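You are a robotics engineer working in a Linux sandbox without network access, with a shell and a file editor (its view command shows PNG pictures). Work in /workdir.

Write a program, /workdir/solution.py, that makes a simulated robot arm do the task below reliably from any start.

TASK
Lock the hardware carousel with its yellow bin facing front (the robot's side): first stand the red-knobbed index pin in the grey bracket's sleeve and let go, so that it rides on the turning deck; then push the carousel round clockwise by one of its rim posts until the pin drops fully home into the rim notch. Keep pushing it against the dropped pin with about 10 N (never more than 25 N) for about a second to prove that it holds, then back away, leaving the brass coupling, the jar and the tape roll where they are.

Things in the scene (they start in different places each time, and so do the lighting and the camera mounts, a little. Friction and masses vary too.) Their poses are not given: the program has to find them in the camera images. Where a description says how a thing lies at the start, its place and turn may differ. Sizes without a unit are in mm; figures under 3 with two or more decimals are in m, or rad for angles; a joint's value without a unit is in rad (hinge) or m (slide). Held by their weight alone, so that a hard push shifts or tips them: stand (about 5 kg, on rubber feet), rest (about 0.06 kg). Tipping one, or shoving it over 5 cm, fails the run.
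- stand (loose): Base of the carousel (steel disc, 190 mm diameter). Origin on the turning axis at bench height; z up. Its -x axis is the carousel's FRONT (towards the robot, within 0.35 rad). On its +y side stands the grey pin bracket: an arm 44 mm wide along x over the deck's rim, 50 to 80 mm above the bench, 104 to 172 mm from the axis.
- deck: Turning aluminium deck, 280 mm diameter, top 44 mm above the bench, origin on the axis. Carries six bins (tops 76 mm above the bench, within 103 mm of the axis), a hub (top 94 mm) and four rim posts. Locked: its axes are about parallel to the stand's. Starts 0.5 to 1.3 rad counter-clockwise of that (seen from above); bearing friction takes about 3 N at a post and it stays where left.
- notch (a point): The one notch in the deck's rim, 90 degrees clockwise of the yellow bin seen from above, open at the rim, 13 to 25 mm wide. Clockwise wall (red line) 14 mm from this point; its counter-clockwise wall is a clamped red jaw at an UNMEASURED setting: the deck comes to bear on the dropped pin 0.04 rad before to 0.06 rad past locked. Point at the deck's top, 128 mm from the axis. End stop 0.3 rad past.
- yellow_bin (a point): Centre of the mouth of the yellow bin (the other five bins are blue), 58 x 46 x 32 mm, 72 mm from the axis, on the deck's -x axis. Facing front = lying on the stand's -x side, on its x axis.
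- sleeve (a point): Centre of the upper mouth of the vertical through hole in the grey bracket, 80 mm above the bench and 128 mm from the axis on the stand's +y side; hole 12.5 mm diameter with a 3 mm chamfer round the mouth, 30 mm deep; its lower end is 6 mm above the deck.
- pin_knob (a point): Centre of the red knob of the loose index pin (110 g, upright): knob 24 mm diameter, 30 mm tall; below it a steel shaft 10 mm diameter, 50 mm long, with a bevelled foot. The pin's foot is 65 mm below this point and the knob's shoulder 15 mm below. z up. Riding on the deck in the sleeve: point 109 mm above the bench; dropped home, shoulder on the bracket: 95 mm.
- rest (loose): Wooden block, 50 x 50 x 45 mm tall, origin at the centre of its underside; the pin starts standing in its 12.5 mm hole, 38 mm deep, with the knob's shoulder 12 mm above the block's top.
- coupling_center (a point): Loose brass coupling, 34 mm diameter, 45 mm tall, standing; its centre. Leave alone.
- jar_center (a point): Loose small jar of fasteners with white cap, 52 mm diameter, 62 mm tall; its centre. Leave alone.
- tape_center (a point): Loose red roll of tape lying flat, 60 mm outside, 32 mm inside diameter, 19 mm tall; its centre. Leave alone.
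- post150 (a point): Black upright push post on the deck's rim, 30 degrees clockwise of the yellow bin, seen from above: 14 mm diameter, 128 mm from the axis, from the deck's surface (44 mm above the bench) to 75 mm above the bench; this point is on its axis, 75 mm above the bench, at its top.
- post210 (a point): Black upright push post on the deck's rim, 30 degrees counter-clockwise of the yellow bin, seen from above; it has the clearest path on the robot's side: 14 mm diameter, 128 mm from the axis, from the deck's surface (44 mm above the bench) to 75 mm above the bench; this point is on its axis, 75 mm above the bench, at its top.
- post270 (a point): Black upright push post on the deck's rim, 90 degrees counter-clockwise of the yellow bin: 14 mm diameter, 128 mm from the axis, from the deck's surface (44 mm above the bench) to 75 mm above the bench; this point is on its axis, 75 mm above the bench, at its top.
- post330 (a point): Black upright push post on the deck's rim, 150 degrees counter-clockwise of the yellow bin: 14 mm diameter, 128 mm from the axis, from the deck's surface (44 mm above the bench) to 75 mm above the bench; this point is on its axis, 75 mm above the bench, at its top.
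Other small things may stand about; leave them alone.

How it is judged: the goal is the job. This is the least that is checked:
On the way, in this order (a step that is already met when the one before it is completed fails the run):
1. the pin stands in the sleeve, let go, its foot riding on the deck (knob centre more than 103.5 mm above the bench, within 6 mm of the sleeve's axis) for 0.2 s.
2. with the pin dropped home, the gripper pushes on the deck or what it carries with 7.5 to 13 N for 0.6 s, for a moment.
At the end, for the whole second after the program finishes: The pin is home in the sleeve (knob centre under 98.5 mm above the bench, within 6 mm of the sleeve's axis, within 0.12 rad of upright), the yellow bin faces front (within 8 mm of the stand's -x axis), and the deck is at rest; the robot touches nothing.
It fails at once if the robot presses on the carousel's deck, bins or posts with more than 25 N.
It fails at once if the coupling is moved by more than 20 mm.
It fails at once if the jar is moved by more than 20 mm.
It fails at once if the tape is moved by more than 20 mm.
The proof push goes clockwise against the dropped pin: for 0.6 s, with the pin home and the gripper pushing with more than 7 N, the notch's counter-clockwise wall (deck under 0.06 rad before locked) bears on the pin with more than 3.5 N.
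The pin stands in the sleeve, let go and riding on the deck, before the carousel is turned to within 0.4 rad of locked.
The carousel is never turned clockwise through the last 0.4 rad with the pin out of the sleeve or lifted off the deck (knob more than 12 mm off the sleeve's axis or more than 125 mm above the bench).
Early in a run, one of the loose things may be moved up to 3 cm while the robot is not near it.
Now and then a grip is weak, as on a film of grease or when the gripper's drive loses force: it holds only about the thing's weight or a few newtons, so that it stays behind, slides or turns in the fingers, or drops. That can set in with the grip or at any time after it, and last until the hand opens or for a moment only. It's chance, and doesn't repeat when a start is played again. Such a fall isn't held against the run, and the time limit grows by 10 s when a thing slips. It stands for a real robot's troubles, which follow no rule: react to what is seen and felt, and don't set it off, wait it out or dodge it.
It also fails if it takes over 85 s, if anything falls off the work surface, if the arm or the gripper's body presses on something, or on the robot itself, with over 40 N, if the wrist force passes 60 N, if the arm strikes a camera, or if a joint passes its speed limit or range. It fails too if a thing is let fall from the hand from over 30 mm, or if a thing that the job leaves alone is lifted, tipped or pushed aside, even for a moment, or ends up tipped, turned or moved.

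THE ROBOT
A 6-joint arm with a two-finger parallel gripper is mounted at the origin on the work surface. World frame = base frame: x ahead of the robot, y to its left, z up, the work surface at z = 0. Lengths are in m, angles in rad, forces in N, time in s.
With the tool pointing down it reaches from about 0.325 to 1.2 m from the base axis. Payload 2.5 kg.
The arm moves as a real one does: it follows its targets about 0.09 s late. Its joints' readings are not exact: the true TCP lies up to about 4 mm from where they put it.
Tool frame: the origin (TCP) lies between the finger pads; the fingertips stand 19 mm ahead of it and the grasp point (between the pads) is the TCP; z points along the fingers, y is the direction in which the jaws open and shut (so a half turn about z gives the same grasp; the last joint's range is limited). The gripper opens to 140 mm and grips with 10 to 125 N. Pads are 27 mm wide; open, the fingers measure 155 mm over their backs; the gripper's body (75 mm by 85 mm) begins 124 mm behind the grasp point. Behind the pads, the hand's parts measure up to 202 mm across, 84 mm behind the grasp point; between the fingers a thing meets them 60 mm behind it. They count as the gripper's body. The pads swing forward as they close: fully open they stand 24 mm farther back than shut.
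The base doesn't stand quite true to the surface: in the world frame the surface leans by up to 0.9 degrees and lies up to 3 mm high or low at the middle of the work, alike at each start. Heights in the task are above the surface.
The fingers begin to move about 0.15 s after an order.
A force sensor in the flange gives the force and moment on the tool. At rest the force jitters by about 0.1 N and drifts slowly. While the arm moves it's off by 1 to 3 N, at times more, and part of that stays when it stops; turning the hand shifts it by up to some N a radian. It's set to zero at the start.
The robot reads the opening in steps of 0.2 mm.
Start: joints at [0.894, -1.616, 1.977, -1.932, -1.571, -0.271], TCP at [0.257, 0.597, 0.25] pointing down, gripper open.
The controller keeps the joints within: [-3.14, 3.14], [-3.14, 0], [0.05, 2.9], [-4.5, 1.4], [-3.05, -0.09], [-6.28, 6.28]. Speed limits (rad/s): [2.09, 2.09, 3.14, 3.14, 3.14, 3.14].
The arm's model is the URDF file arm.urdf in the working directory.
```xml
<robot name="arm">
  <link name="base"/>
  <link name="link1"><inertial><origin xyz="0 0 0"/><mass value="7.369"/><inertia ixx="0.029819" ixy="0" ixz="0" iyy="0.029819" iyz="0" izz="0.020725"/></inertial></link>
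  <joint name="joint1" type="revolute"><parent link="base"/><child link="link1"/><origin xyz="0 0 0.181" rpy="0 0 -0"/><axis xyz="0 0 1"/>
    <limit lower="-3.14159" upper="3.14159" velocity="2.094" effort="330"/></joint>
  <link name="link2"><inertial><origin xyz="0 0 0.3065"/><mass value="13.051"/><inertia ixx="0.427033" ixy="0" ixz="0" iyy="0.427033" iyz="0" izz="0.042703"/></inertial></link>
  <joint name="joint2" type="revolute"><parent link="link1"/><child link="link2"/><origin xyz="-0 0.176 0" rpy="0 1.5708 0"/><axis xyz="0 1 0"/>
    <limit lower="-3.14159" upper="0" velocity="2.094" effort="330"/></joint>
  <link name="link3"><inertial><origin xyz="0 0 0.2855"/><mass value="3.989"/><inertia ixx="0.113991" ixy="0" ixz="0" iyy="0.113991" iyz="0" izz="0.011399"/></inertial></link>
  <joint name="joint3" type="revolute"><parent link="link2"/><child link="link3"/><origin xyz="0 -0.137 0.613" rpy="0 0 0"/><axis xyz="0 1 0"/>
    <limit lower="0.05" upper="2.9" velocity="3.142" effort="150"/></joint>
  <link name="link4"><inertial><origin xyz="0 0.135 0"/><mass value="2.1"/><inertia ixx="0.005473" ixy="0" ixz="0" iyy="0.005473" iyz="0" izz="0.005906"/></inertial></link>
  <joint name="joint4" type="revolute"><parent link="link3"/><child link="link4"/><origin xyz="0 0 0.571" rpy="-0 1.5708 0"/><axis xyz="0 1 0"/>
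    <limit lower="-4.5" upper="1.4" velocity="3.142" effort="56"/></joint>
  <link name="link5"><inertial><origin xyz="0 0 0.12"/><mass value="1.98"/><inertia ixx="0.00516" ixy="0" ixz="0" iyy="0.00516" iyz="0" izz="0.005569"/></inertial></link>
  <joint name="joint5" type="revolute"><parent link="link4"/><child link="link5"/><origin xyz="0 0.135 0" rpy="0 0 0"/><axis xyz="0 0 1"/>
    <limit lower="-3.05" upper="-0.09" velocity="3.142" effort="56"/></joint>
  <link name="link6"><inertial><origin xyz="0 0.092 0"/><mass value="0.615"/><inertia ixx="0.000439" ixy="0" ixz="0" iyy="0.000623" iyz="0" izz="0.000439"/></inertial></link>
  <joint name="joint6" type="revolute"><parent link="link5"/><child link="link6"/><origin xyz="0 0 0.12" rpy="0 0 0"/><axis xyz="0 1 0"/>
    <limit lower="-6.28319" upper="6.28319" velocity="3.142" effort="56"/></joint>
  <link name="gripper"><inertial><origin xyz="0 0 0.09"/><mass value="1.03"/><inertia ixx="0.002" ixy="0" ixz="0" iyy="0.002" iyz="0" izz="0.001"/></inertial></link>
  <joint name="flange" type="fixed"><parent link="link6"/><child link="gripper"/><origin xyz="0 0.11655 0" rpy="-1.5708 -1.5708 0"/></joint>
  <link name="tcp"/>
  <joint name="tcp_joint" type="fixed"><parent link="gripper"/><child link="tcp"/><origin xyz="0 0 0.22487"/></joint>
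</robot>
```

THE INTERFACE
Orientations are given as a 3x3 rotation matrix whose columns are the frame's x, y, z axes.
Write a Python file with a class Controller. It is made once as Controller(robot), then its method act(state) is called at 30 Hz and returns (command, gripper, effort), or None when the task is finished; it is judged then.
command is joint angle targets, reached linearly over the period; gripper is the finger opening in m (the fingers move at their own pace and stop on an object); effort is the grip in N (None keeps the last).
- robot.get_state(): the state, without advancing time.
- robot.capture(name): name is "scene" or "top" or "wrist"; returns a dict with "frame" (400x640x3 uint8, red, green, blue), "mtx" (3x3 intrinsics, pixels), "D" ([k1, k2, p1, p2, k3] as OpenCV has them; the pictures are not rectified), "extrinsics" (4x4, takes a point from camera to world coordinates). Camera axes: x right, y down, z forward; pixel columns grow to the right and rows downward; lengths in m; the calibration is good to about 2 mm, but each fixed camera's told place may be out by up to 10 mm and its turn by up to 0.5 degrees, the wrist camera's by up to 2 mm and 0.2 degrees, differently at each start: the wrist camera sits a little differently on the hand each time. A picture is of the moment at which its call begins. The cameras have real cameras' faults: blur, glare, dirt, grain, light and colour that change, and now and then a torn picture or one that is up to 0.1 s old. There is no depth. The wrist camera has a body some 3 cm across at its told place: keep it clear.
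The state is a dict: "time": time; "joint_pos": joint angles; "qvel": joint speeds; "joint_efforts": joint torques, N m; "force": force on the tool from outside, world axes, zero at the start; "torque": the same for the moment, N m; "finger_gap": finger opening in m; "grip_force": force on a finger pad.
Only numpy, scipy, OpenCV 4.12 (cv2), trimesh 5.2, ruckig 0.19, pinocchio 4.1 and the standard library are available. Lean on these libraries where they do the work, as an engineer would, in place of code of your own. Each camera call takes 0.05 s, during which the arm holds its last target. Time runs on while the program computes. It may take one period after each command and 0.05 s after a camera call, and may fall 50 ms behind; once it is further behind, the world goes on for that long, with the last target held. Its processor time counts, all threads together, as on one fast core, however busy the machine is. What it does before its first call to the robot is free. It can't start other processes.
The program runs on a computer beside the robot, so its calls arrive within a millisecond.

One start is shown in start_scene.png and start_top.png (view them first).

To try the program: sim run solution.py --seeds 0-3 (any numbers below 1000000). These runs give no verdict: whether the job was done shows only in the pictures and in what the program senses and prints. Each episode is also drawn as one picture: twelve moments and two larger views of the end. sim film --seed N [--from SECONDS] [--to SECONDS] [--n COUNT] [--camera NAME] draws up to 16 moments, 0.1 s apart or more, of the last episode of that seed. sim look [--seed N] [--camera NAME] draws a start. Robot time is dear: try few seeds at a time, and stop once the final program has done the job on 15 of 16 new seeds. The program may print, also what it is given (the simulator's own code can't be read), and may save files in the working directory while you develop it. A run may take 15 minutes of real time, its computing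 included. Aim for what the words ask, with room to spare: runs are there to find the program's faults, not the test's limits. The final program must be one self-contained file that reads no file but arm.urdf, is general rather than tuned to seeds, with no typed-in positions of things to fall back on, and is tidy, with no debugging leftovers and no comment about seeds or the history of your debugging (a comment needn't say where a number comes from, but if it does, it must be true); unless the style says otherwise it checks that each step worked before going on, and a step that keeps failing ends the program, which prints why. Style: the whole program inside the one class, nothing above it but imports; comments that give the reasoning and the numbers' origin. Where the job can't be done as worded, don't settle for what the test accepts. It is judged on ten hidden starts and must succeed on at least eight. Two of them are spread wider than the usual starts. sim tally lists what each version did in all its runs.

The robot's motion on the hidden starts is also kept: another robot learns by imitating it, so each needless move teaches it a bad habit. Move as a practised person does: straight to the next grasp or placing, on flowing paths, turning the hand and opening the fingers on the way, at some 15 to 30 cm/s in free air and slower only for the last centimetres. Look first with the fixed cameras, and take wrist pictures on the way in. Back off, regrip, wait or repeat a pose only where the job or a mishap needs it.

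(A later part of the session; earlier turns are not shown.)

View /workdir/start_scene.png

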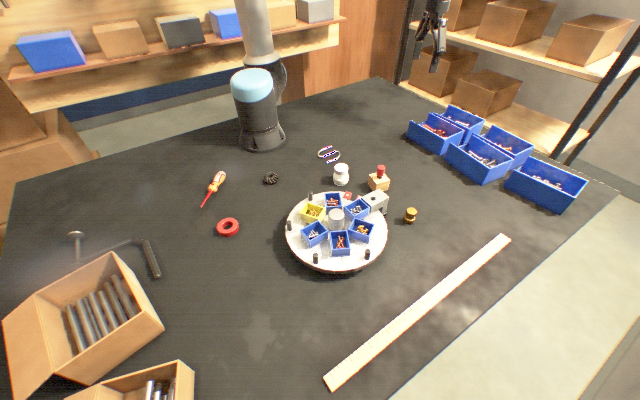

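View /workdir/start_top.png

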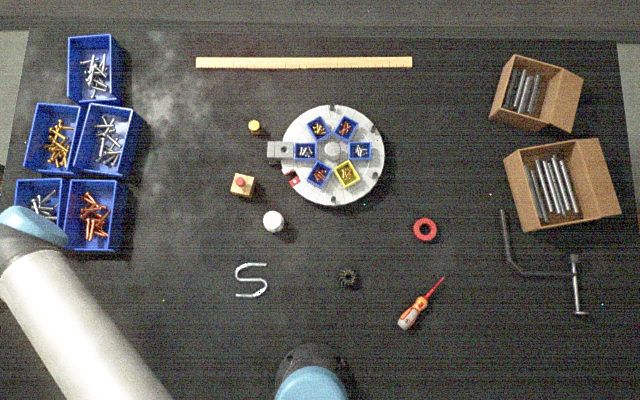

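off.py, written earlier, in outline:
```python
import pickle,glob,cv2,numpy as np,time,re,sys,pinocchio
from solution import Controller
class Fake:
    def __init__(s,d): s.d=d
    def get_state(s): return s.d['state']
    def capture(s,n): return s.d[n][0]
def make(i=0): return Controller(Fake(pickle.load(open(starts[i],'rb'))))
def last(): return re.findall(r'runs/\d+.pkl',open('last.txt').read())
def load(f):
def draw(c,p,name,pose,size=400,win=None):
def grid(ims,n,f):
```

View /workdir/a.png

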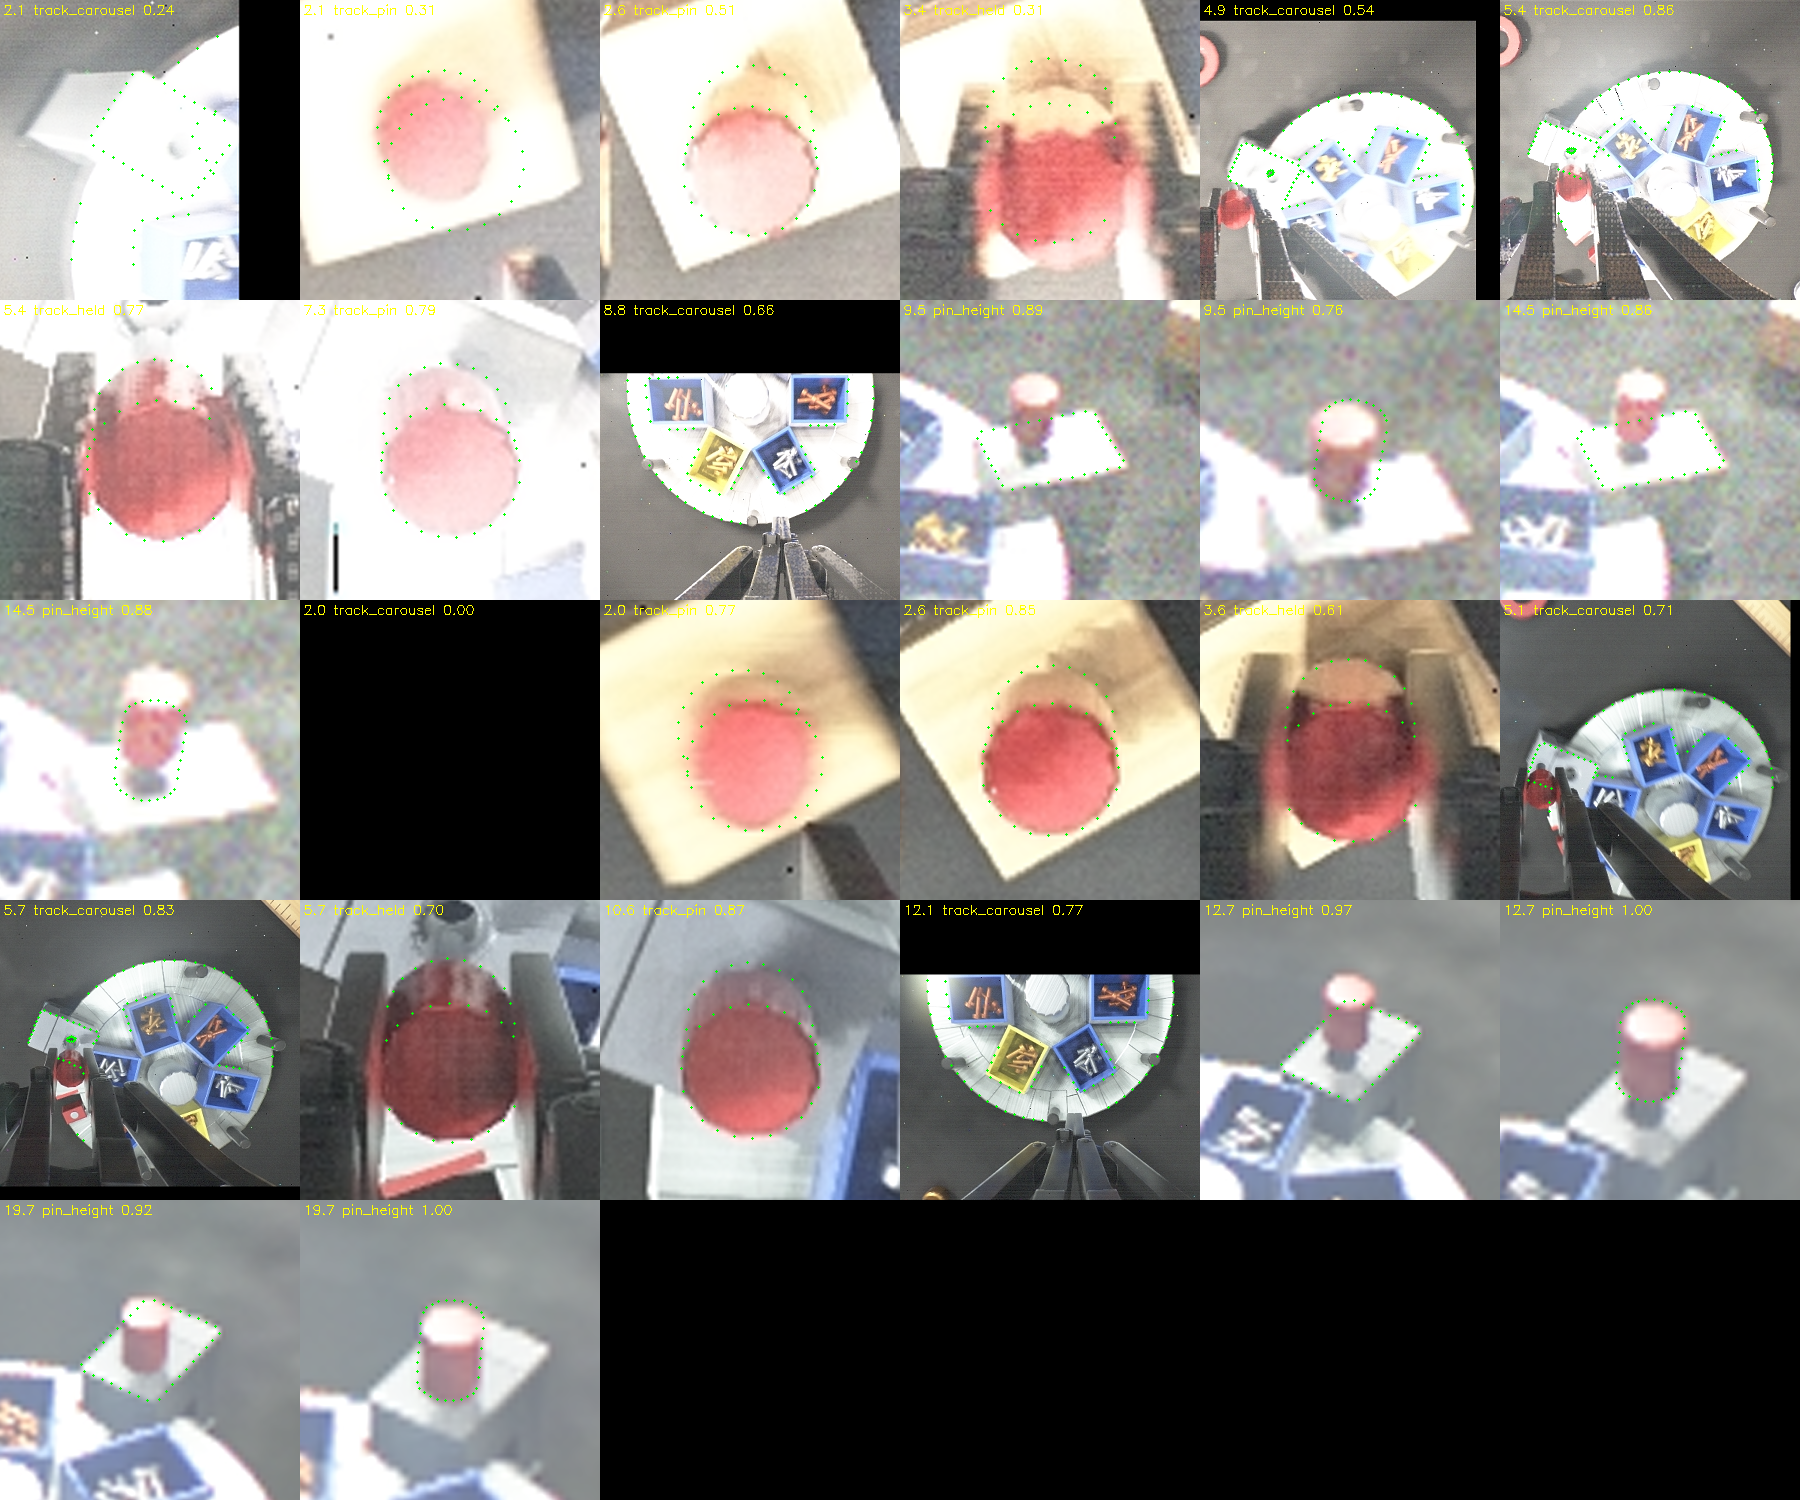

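```bash
cd /workdir; cat >> off.py <<'E'
def plot(L,t0=0,t1=99,W=1500,H=330):
    L=[l for l in L if t0<=l[0]['time']<=t1];t=np.array([l[0]['time'] for l in L]);im=np.full((H,W,3),255,np.uint8)
    X=lambda x:((x-t[0])/(t[-1]-t[0])*(W-1));Y=lambda y:H*.6-y*H/40
    for y in range(-15,25,5): cv2.line(im,(0,int(Y(y))),(W,int(Y(y))),(200,200,200) if y else (90,90,90));cv2.putText(im,str(y),(0,int(Y(y))),0,.35,(0,0,0))
    for x in range(int(t[0])+1,int(t[-1])+1): cv2.line(im,(int(X(x)),0),(int(X(x)),H),(220,220,220));cv2.putText(im,str(x),(int(X(x)),H-3),0,.35,(0,0,0))
    F=np.array([l[0]['force'] for l in L]);a=np.array([l[1][3] for l in L]);P=np.array([l[2] for l in L])
    sp=np.r_[0,np.linalg.norm(np.diff(P,axis=0),axis=1)/np.diff(t)]
    for y,c in((F[:,0]*np.cos(a)+F[:,1]*np.sin(a),(0,160,0)),(F[:,0]*np.sin(a)-F[:,1]*np.cos(a),(0,0,255)),(F[:,2],(255,0,0)),(sp*50,(0,0,0)),(np.array([l[0]['grip_force'] for l in L])/2-15,(200,0,200)),(P[:,2]*100,(0,180,220))):
        cv2.polylines(im,[np.c_[X(t),Y(y)].astype(np.int32)],False,c,1,cv2.LINE_AA)
    for i in range(1,len(L)):
        if L[i][3]!=L[i-1][3]: cv2.putText(im,L[i][3],(int(X(t[i])),12+12*(i%2)),0,.4,(0,0,0))
    return im
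E
python - <<'E'
from off import *
Ls=[load(f)[0] for f in last()]
cv2.imwrite('a.png',np.vstack([plot(L,H=450) for L in Ls]))
for L,a,b in((Ls[0],6.0,7),(Ls[1],9.1,10),(Ls[1],17.2,18.2)):
  for st,p,t,n,o in L:
    if a<st['time']<b: print(f"{st['time']:.2f} {n:7}",(p[:3]*1000).round(1),((t-p[:3])*1000).round(2),st['force'].round(1),st['torque'].round(2))
E
```

View /workdir/a.png

```text
6.03 insert  [622.5  77.3 156.7] [-0.29  0.03  2.13] [ 6.2 -5.3 -0.9] [-0.19 -0.22 -0.06]
6.06 insert  [622.5  77.3 156. ] [-0.29  0.03  2.13] [ 6.4 -5.5 -1.2] [-0.2  -0.21 -0.06]
6.09 insert  [622.6  77.3 155.3] [-0.29  0.03  2.13] [ 6.5 -5.3 -1.5] [-0.2  -0.22 -0.07]
6.12 insert  [622.6  77.3 154.7] [-0.28  0.02  2.14] [ 6.2 -5.4 -1.3] [-0.2  -0.21 -0.06]
6.16 insert  [622.7  77.3 154. ] [-0.28  0.02  2.13] [ 6.1 -5.4 -1.1] [-0.19 -0.23 -0.08]
6.19 insert  [622.7  77.3 153.3] [-0.28  0.02  2.14] [ 6.3 -6.  -1.2] [-0.21 -0.23 -0.07]
6.22 insert  [622.8  77.3 152.7] [-0.28  0.02  2.13] [ 6.1 -6.3 -1.3] [-0.22 -0.23 -0.07]
6.26 insert  [622.9  77.3 152. ] [-0.28  0.02  2.14] [ 6.  -6.  -1.3] [-0.21 -0.23 -0.07]
6.29 insert  [622.9  77.3 151.3] [-0.28  0.02  2.13] [ 6.  -6.  -1.1] [-0.19 -0.22 -0.07]
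6.33 insert  [623.   77.3 150.7] [-0.29  0.02  2.13] [ 6.  -5.8 -0.7] [-0.19 -0.23 -0.07]
6.36 insert  [623.   77.3 150. ] [-0.28  0.02  2.14] [ 6.4 -5.7 -1.1] [-0.21 -0.23 -0.08]
6.39 insert  [623.1  77.3 149.3] [-0.29  0.02  2.13] [ 6.4 -5.9 -1. ] [-0.2  -0.23 -0.08]
6.42 insert  [623.1  77.3 148.7] [-0.28  0.02  2.14] [ 5.6 -5.7  1.6] [-0.16 -0.13 -0.07]
6.46 insert  [623.1  77.3 148.7] [-0.07  0.    1.64] [ 5.4 -5.5  6.8] [-0.08  0.13 -0.07]
6.49 insert  [623.1  77.3 148.7] [ 0.22 -0.03  1.25] [ 4.6 -5.1 10.8] [ 0.02  0.45 -0.06]
6.53 insert  [623.1  77.3 148.7] [ 0.4  -0.05  0.92] [ 7.4 -6.5 -0.2] [-0.36 -0.8  -0.06]
6.56 insert  [623.1  77.3 148.7] [ 0.33 -0.07  0.5 ] [ 8.4 -6.7  1.2] [-0.46 -1.29 -0.07]
6.59 insert  [623.1  77.3 148.7] [ 0.38 -0.09  0.38] [ 8.7 -6.2  1.6] [-0.43 -1.28 -0.07]
6.62 insert  [623.1  77.3 148.7] [ 0.42 -0.1   0.36] [ 8.4 -6.2  1.8] [-0.42 -1.23 -0.07]
6.66 insert  [623.1  77.3 148.7] [ 0.44 -0.1   0.36] [ 8.6 -6.   1.8] [-0.41 -1.22 -0.07]
6.69 insert  [623.1  77.3 148.7] [ 0.45 -0.1   0.36] [ 8.6 -6.1  1.8] [-0.4  -1.2  -0.07]
6.72 insert  [623.1  77.3 148.7] [ 0.45 -0.1   0.36] [ 8.7 -6.2  1.8] [-0.4  -1.19 -0.08]
6.76 insert  [623.1  77.3 148.7] [ 0.45 -0.1   0.37] [ 8.6 -6.1  1.7] [-0.41 -1.2  -0.06]
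6.79 insert  [623.1  77.3 148.7] [ 0.45 -0.1   0.37] [ 8.6 -6.1  1.6] [-0.4  -1.21 -0.07]
6.88 insert  [623.1  77.3 148.7] [ 0.45 -0.1   0.37] [ 8.5 -6.2  1.6] [-0.41 -1.21 -0.07]
6.91 insert  [623.1  77.3 148.7] [ 0.45 -0.1   0.37] [ 8.4 -6.   1.5] [-0.41 -1.21 -0.06]
6.94 insert  [623.1  77.3 148.7] [ 0.45 -0.1   0.37] [ 8.5 -6.1  1.6] [-0.4  -1.21 -0.07]
6.97 insert  [623.1  77.3 148.7] [ 0.45 -0.1   0.37] [ 8.6 -6.   1.6] [-0.41 -1.2  -0.06]
9.12 insert  [562.9  62.4 116.9] [-0.09  0.02  0.6 ] [-2.5 -0.9 -0.5] [-0.02 -0.01  0.01]
9.16 insert  [562.9  62.4 116.7] [-0.1   0.02  0.59] [-2.1 -1.1 -0.3] [-0.01  0.01  0.01]
9.19 insert  [562.9  62.4 116.5] [-0.09  0.02  0.6 ] [-2.1 -1.  -0.3] [-0.02 -0.    0.  ]
9.22 insert  [562.9  62.4 116.3] [-0.09  0.02  0.6 ] [-1.9 -0.8 -0.4] [-0.02  0.    0.  ]
9.26 insert  [562.9  62.4 116.1] [-0.1   0.02  0.6 ] [-2.1 -0.7 -0.3] [-0.02 -0.    0.01]
9.29 insert  [562.9  62.4 115.9] [-0.09  0.02  0.6 ] [-2.3 -0.3 -0.5] [-0.02  0.01  0.02]
9.32 insert  [562.9  62.4 115.7] [-0.1   0.02  0.59] [-2.4 -0.6 -0.4] [-0.01 -0.01  0.  ]
9.36 insert  [562.9  62.4 115.5] [-0.1   0.02  0.59] [-2.3 -0.9 -0.5] [-0.03 -0.01  0.02]
9.39 insert  [562.9  62.4 115.3] [-0.1   0.02  0.59] [-2.4 -0.7 -0.7] [-0.  0.  0.]
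9.43 insert  [562.9  62.4 115.1] [-0.1   0.02  0.6 ] [-2.4 -0.6 -0.7] [-0.01 -0.    0.  ]
9.46 insert  [562.9  62.4 114.9] [-0.06  0.01  0.63] [-2.7 -0.4  3. ] [0.13 0.25 0.  ]
9.49 insert  [562.9  62.4 114.9] [0.06 0.01 0.55] [-3.4 -0.1  5.4] [0.24 0.51 0.01]
9.53 insert  [562.9  62.4 114.9] [ 0.18 -0.01  0.49] [-3.9 -0.1  7.6] [0.27 0.67 0.01]
9.56 insert  [562.9  62.4 114.9] [ 0.28 -0.02  0.45] [-3.8  0.1  8.8] [ 0.31  0.77 -0.01]
9.59 insert  [562.9  62.4 114.9] [ 0.33 -0.03  0.44] [-4.1  0.1  8.8] [0.31 0.83 0.  ]
9.62 insert  [562.9  62.4 114.9] [ 0.35 -0.03  0.44] [-4.  -0.   8.8] [0.28 0.79 0.01]
9.66 insert  [562.9  62.4 114.9] [ 0.37 -0.03  0.45] [-4.4 -0.   8.7] [ 0.31  0.84 -0.01]
9.69 insert  [562.9  62.4 114.9] [ 0.37 -0.04  0.45] [-4.   0.2  8.5] [0.3  0.84 0.  ]
9.72 insert  [562.9  62.4 114.9] [ 0.37 -0.03  0.45] [-4.  -0.1  8.5] [0.31 0.83 0.  ]
9.76 insert  [562.9  62.4 114.9] [ 0.37 -0.03  0.45] [-4.2  0.1  8.5] [ 0.31  0.84 -0.  ]
9.79 insert  [562.9  62.4 114.9] [ 0.37 -0.03  0.45] [-4.1  0.   8.5] [0.3  0.83 0.  ]
9.82 insert  [562.9  62.4 114.9] [ 0.37 -0.04  0.45] [-4.3  0.1  8.5] [0.29 0.83 0.01]
9.91 insert  [562.9  62.4 114.9] [ 0.37 -0.04  0.45] [-4.1 -0.   8.5] [0.29 0.84 0.  ]
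9.94 insert  [562.9  62.4 114.9] [ 0.37 -0.03  0.45] [-4.2  0.2  8.5] [ 0.31  0.84 -0.  ]
9.97 insert  [562.9  62.4 114.9] [ 0.37 -0.03  0.45] [-4.1  0.2  8.4] [ 0.31  0.83 -0.  ]
17.23 turn    [ 526.2 -167.6   75.6] [ 1.34 -0.9   0.5 ] [ 1.4 -1.5  2.6] [-0.37 -1.08 -0.  ]
17.26 turn    [ 525.9 -167.4   75.6] [ 1.34 -0.9   0.5 ] [ 1.2 -2.2  2.9] [-0.38 -1.08 -0.01]
17.29 turn    [ 525.7 -167.3   75.6] [ 1.34 -0.9   0.51] [ 1.6 -2.3  3. ] [-0.37 -1.09 -0.02]
17.32 turn    [ 525.5 -167.1   75.6] [ 1.35 -0.91  0.51] [ 1.7 -2.3  2.4] [-0.45 -1.18 -0.01]
17.36 turn    [ 525.3 -167.    75.6] [ 1.35 -0.92  0.52] [ 2.1 -2.5  2.3] [-0.45 -1.15 -0.01]
17.39 turn    [ 525.1 -166.8   75.6] [ 1.36 -0.92  0.52] [ 1.9 -2.6  2.4] [-0.45 -1.16 -0.03]
17.43 turn    [ 524.8 -166.6   75.6] [ 1.35 -0.92  0.52] [ 1.5 -2.3  2.6] [-0.4  -1.1  -0.02]
17.46 turn    [ 524.6 -166.5   75.6] [ 1.35 -0.92  0.52] [ 2.  -2.3  3.2] [-0.48 -1.18 -0.02]
17.49 turn    [ 524.4 -166.3   75.6] [ 1.35 -0.93  0.52] [ 2.  -2.4  2.9] [-0.45 -1.15 -0.01]
17.52 turn    [ 524.2 -166.1   75.6] [ 1.36 -0.93  0.52] [ 1.8 -2.4  3. ] [-0.45 -1.16 -0.02]
17.56 turn    [ 524.  -166.    75.6] [ 1.35 -0.93  0.52] [ 1.5 -2.1  2.8] [-0.47 -1.15 -0.02]
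17.59 turn    [ 523.7 -165.8   75.6] [ 1.38 -0.96  0.54] [ 3.1 -2.9  2. ] [-0.78 -1.63 -0.02]
17.62 turn    [ 523.5 -165.7   75.6] [ 1.45 -1.01  0.58] [ 3.7 -3.5  0.9] [-0.99 -1.98 -0.03]
17.66 turn    [ 523.3 -165.5   75.6] [ 1.51 -1.06  0.61] [ 4.6 -4.4 -0.5] [-1.24 -2.34 -0.02]
17.69 turn    [ 523.1 -165.3   75.6] [ 1.58 -1.11  0.64] [ 6.1 -4.7 -1.7] [-1.47 -2.72 -0.03]
17.73 turn    [ 523.1 -165.3   75.6] [ 1.43 -1.    0.67] [ 7.2 -5.  -2.7] [-1.73 -3.11 -0.04]
17.76 turn    [ 523.1 -165.3   75.6] [ 1.27 -0.88  0.69] [ 8.3 -6.1 -4. ] [-1.98 -3.54 -0.05]
17.79 turn    [ 523.1 -165.3   75.6] [ 1.15 -0.79  0.72] [ 9.2 -6.6 -4.8] [-2.17 -3.82 -0.05]
17.82 turn    [ 523.1 -165.3   75.6] [ 1.09 -0.75  0.73] [ 9.5 -6.8 -5.3] [-2.24 -3.96 -0.06]
17.86 turn    [ 523.1 -165.3   75.6] [ 1.07 -0.73  0.74] [ 9.8 -6.7 -5.3] [-2.25 -4.   -0.04]
17.89 turn    [ 523.1 -165.4   75.6] [ 1.05 -0.72  0.74] [ 9.6 -6.8 -5.2] [-2.24 -4.   -0.06]
17.93 turn    [ 523.1 -165.4   75.6] [ 1.06 -0.73  0.74] [ 9.5 -6.8 -5.2] [-2.21 -3.97 -0.04]
17.96 turn    [ 523.1 -165.4   75.6] [ 1.05 -0.72  0.73] [ 9.4 -6.5 -5.4] [-2.18 -3.93 -0.05]
17.99 turn    [ 523.1 -165.4   75.6] [ 1.04 -0.72  0.73] [ 9.2 -6.5 -5. ] [-2.14 -3.88 -0.04]
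18.02 turn    [ 523.2 -165.4   75.6] [ 1.05 -0.72  0.73] [ 9.2 -6.5 -4.8] [-2.13 -3.85 -0.04]
18.06 turn    [ 523.2 -165.4   75.6] [ 1.04 -0.72  0.73] [ 9.3 -6.4 -4.6] [-2.1  -3.82 -0.05]
18.09 turn    [ 523.2 -165.4   75.6] [ 1.04 -0.71  0.72] [ 9.1 -6.6 -4.5] [-2.09 -3.78 -0.06]
18.12 turn    [ 523.2 -165.4   75.6] [ 1.03 -0.71  0.72] [ 9.  -6.4 -4.5] [-2.07 -3.77 -0.04]
18.16 turn    [ 523.2 -165.4   75.6] [ 1.03 -0.71  0.72] [ 8.8 -6.5 -4.4] [-2.05 -3.73 -0.05]
18.19 turn    [ 523.2 -165.4   75.6] [ 1.03 -0.71  0.72] [ 8.8 -6.4 -4.1] [-2.04 -3.7  -0.03]
```

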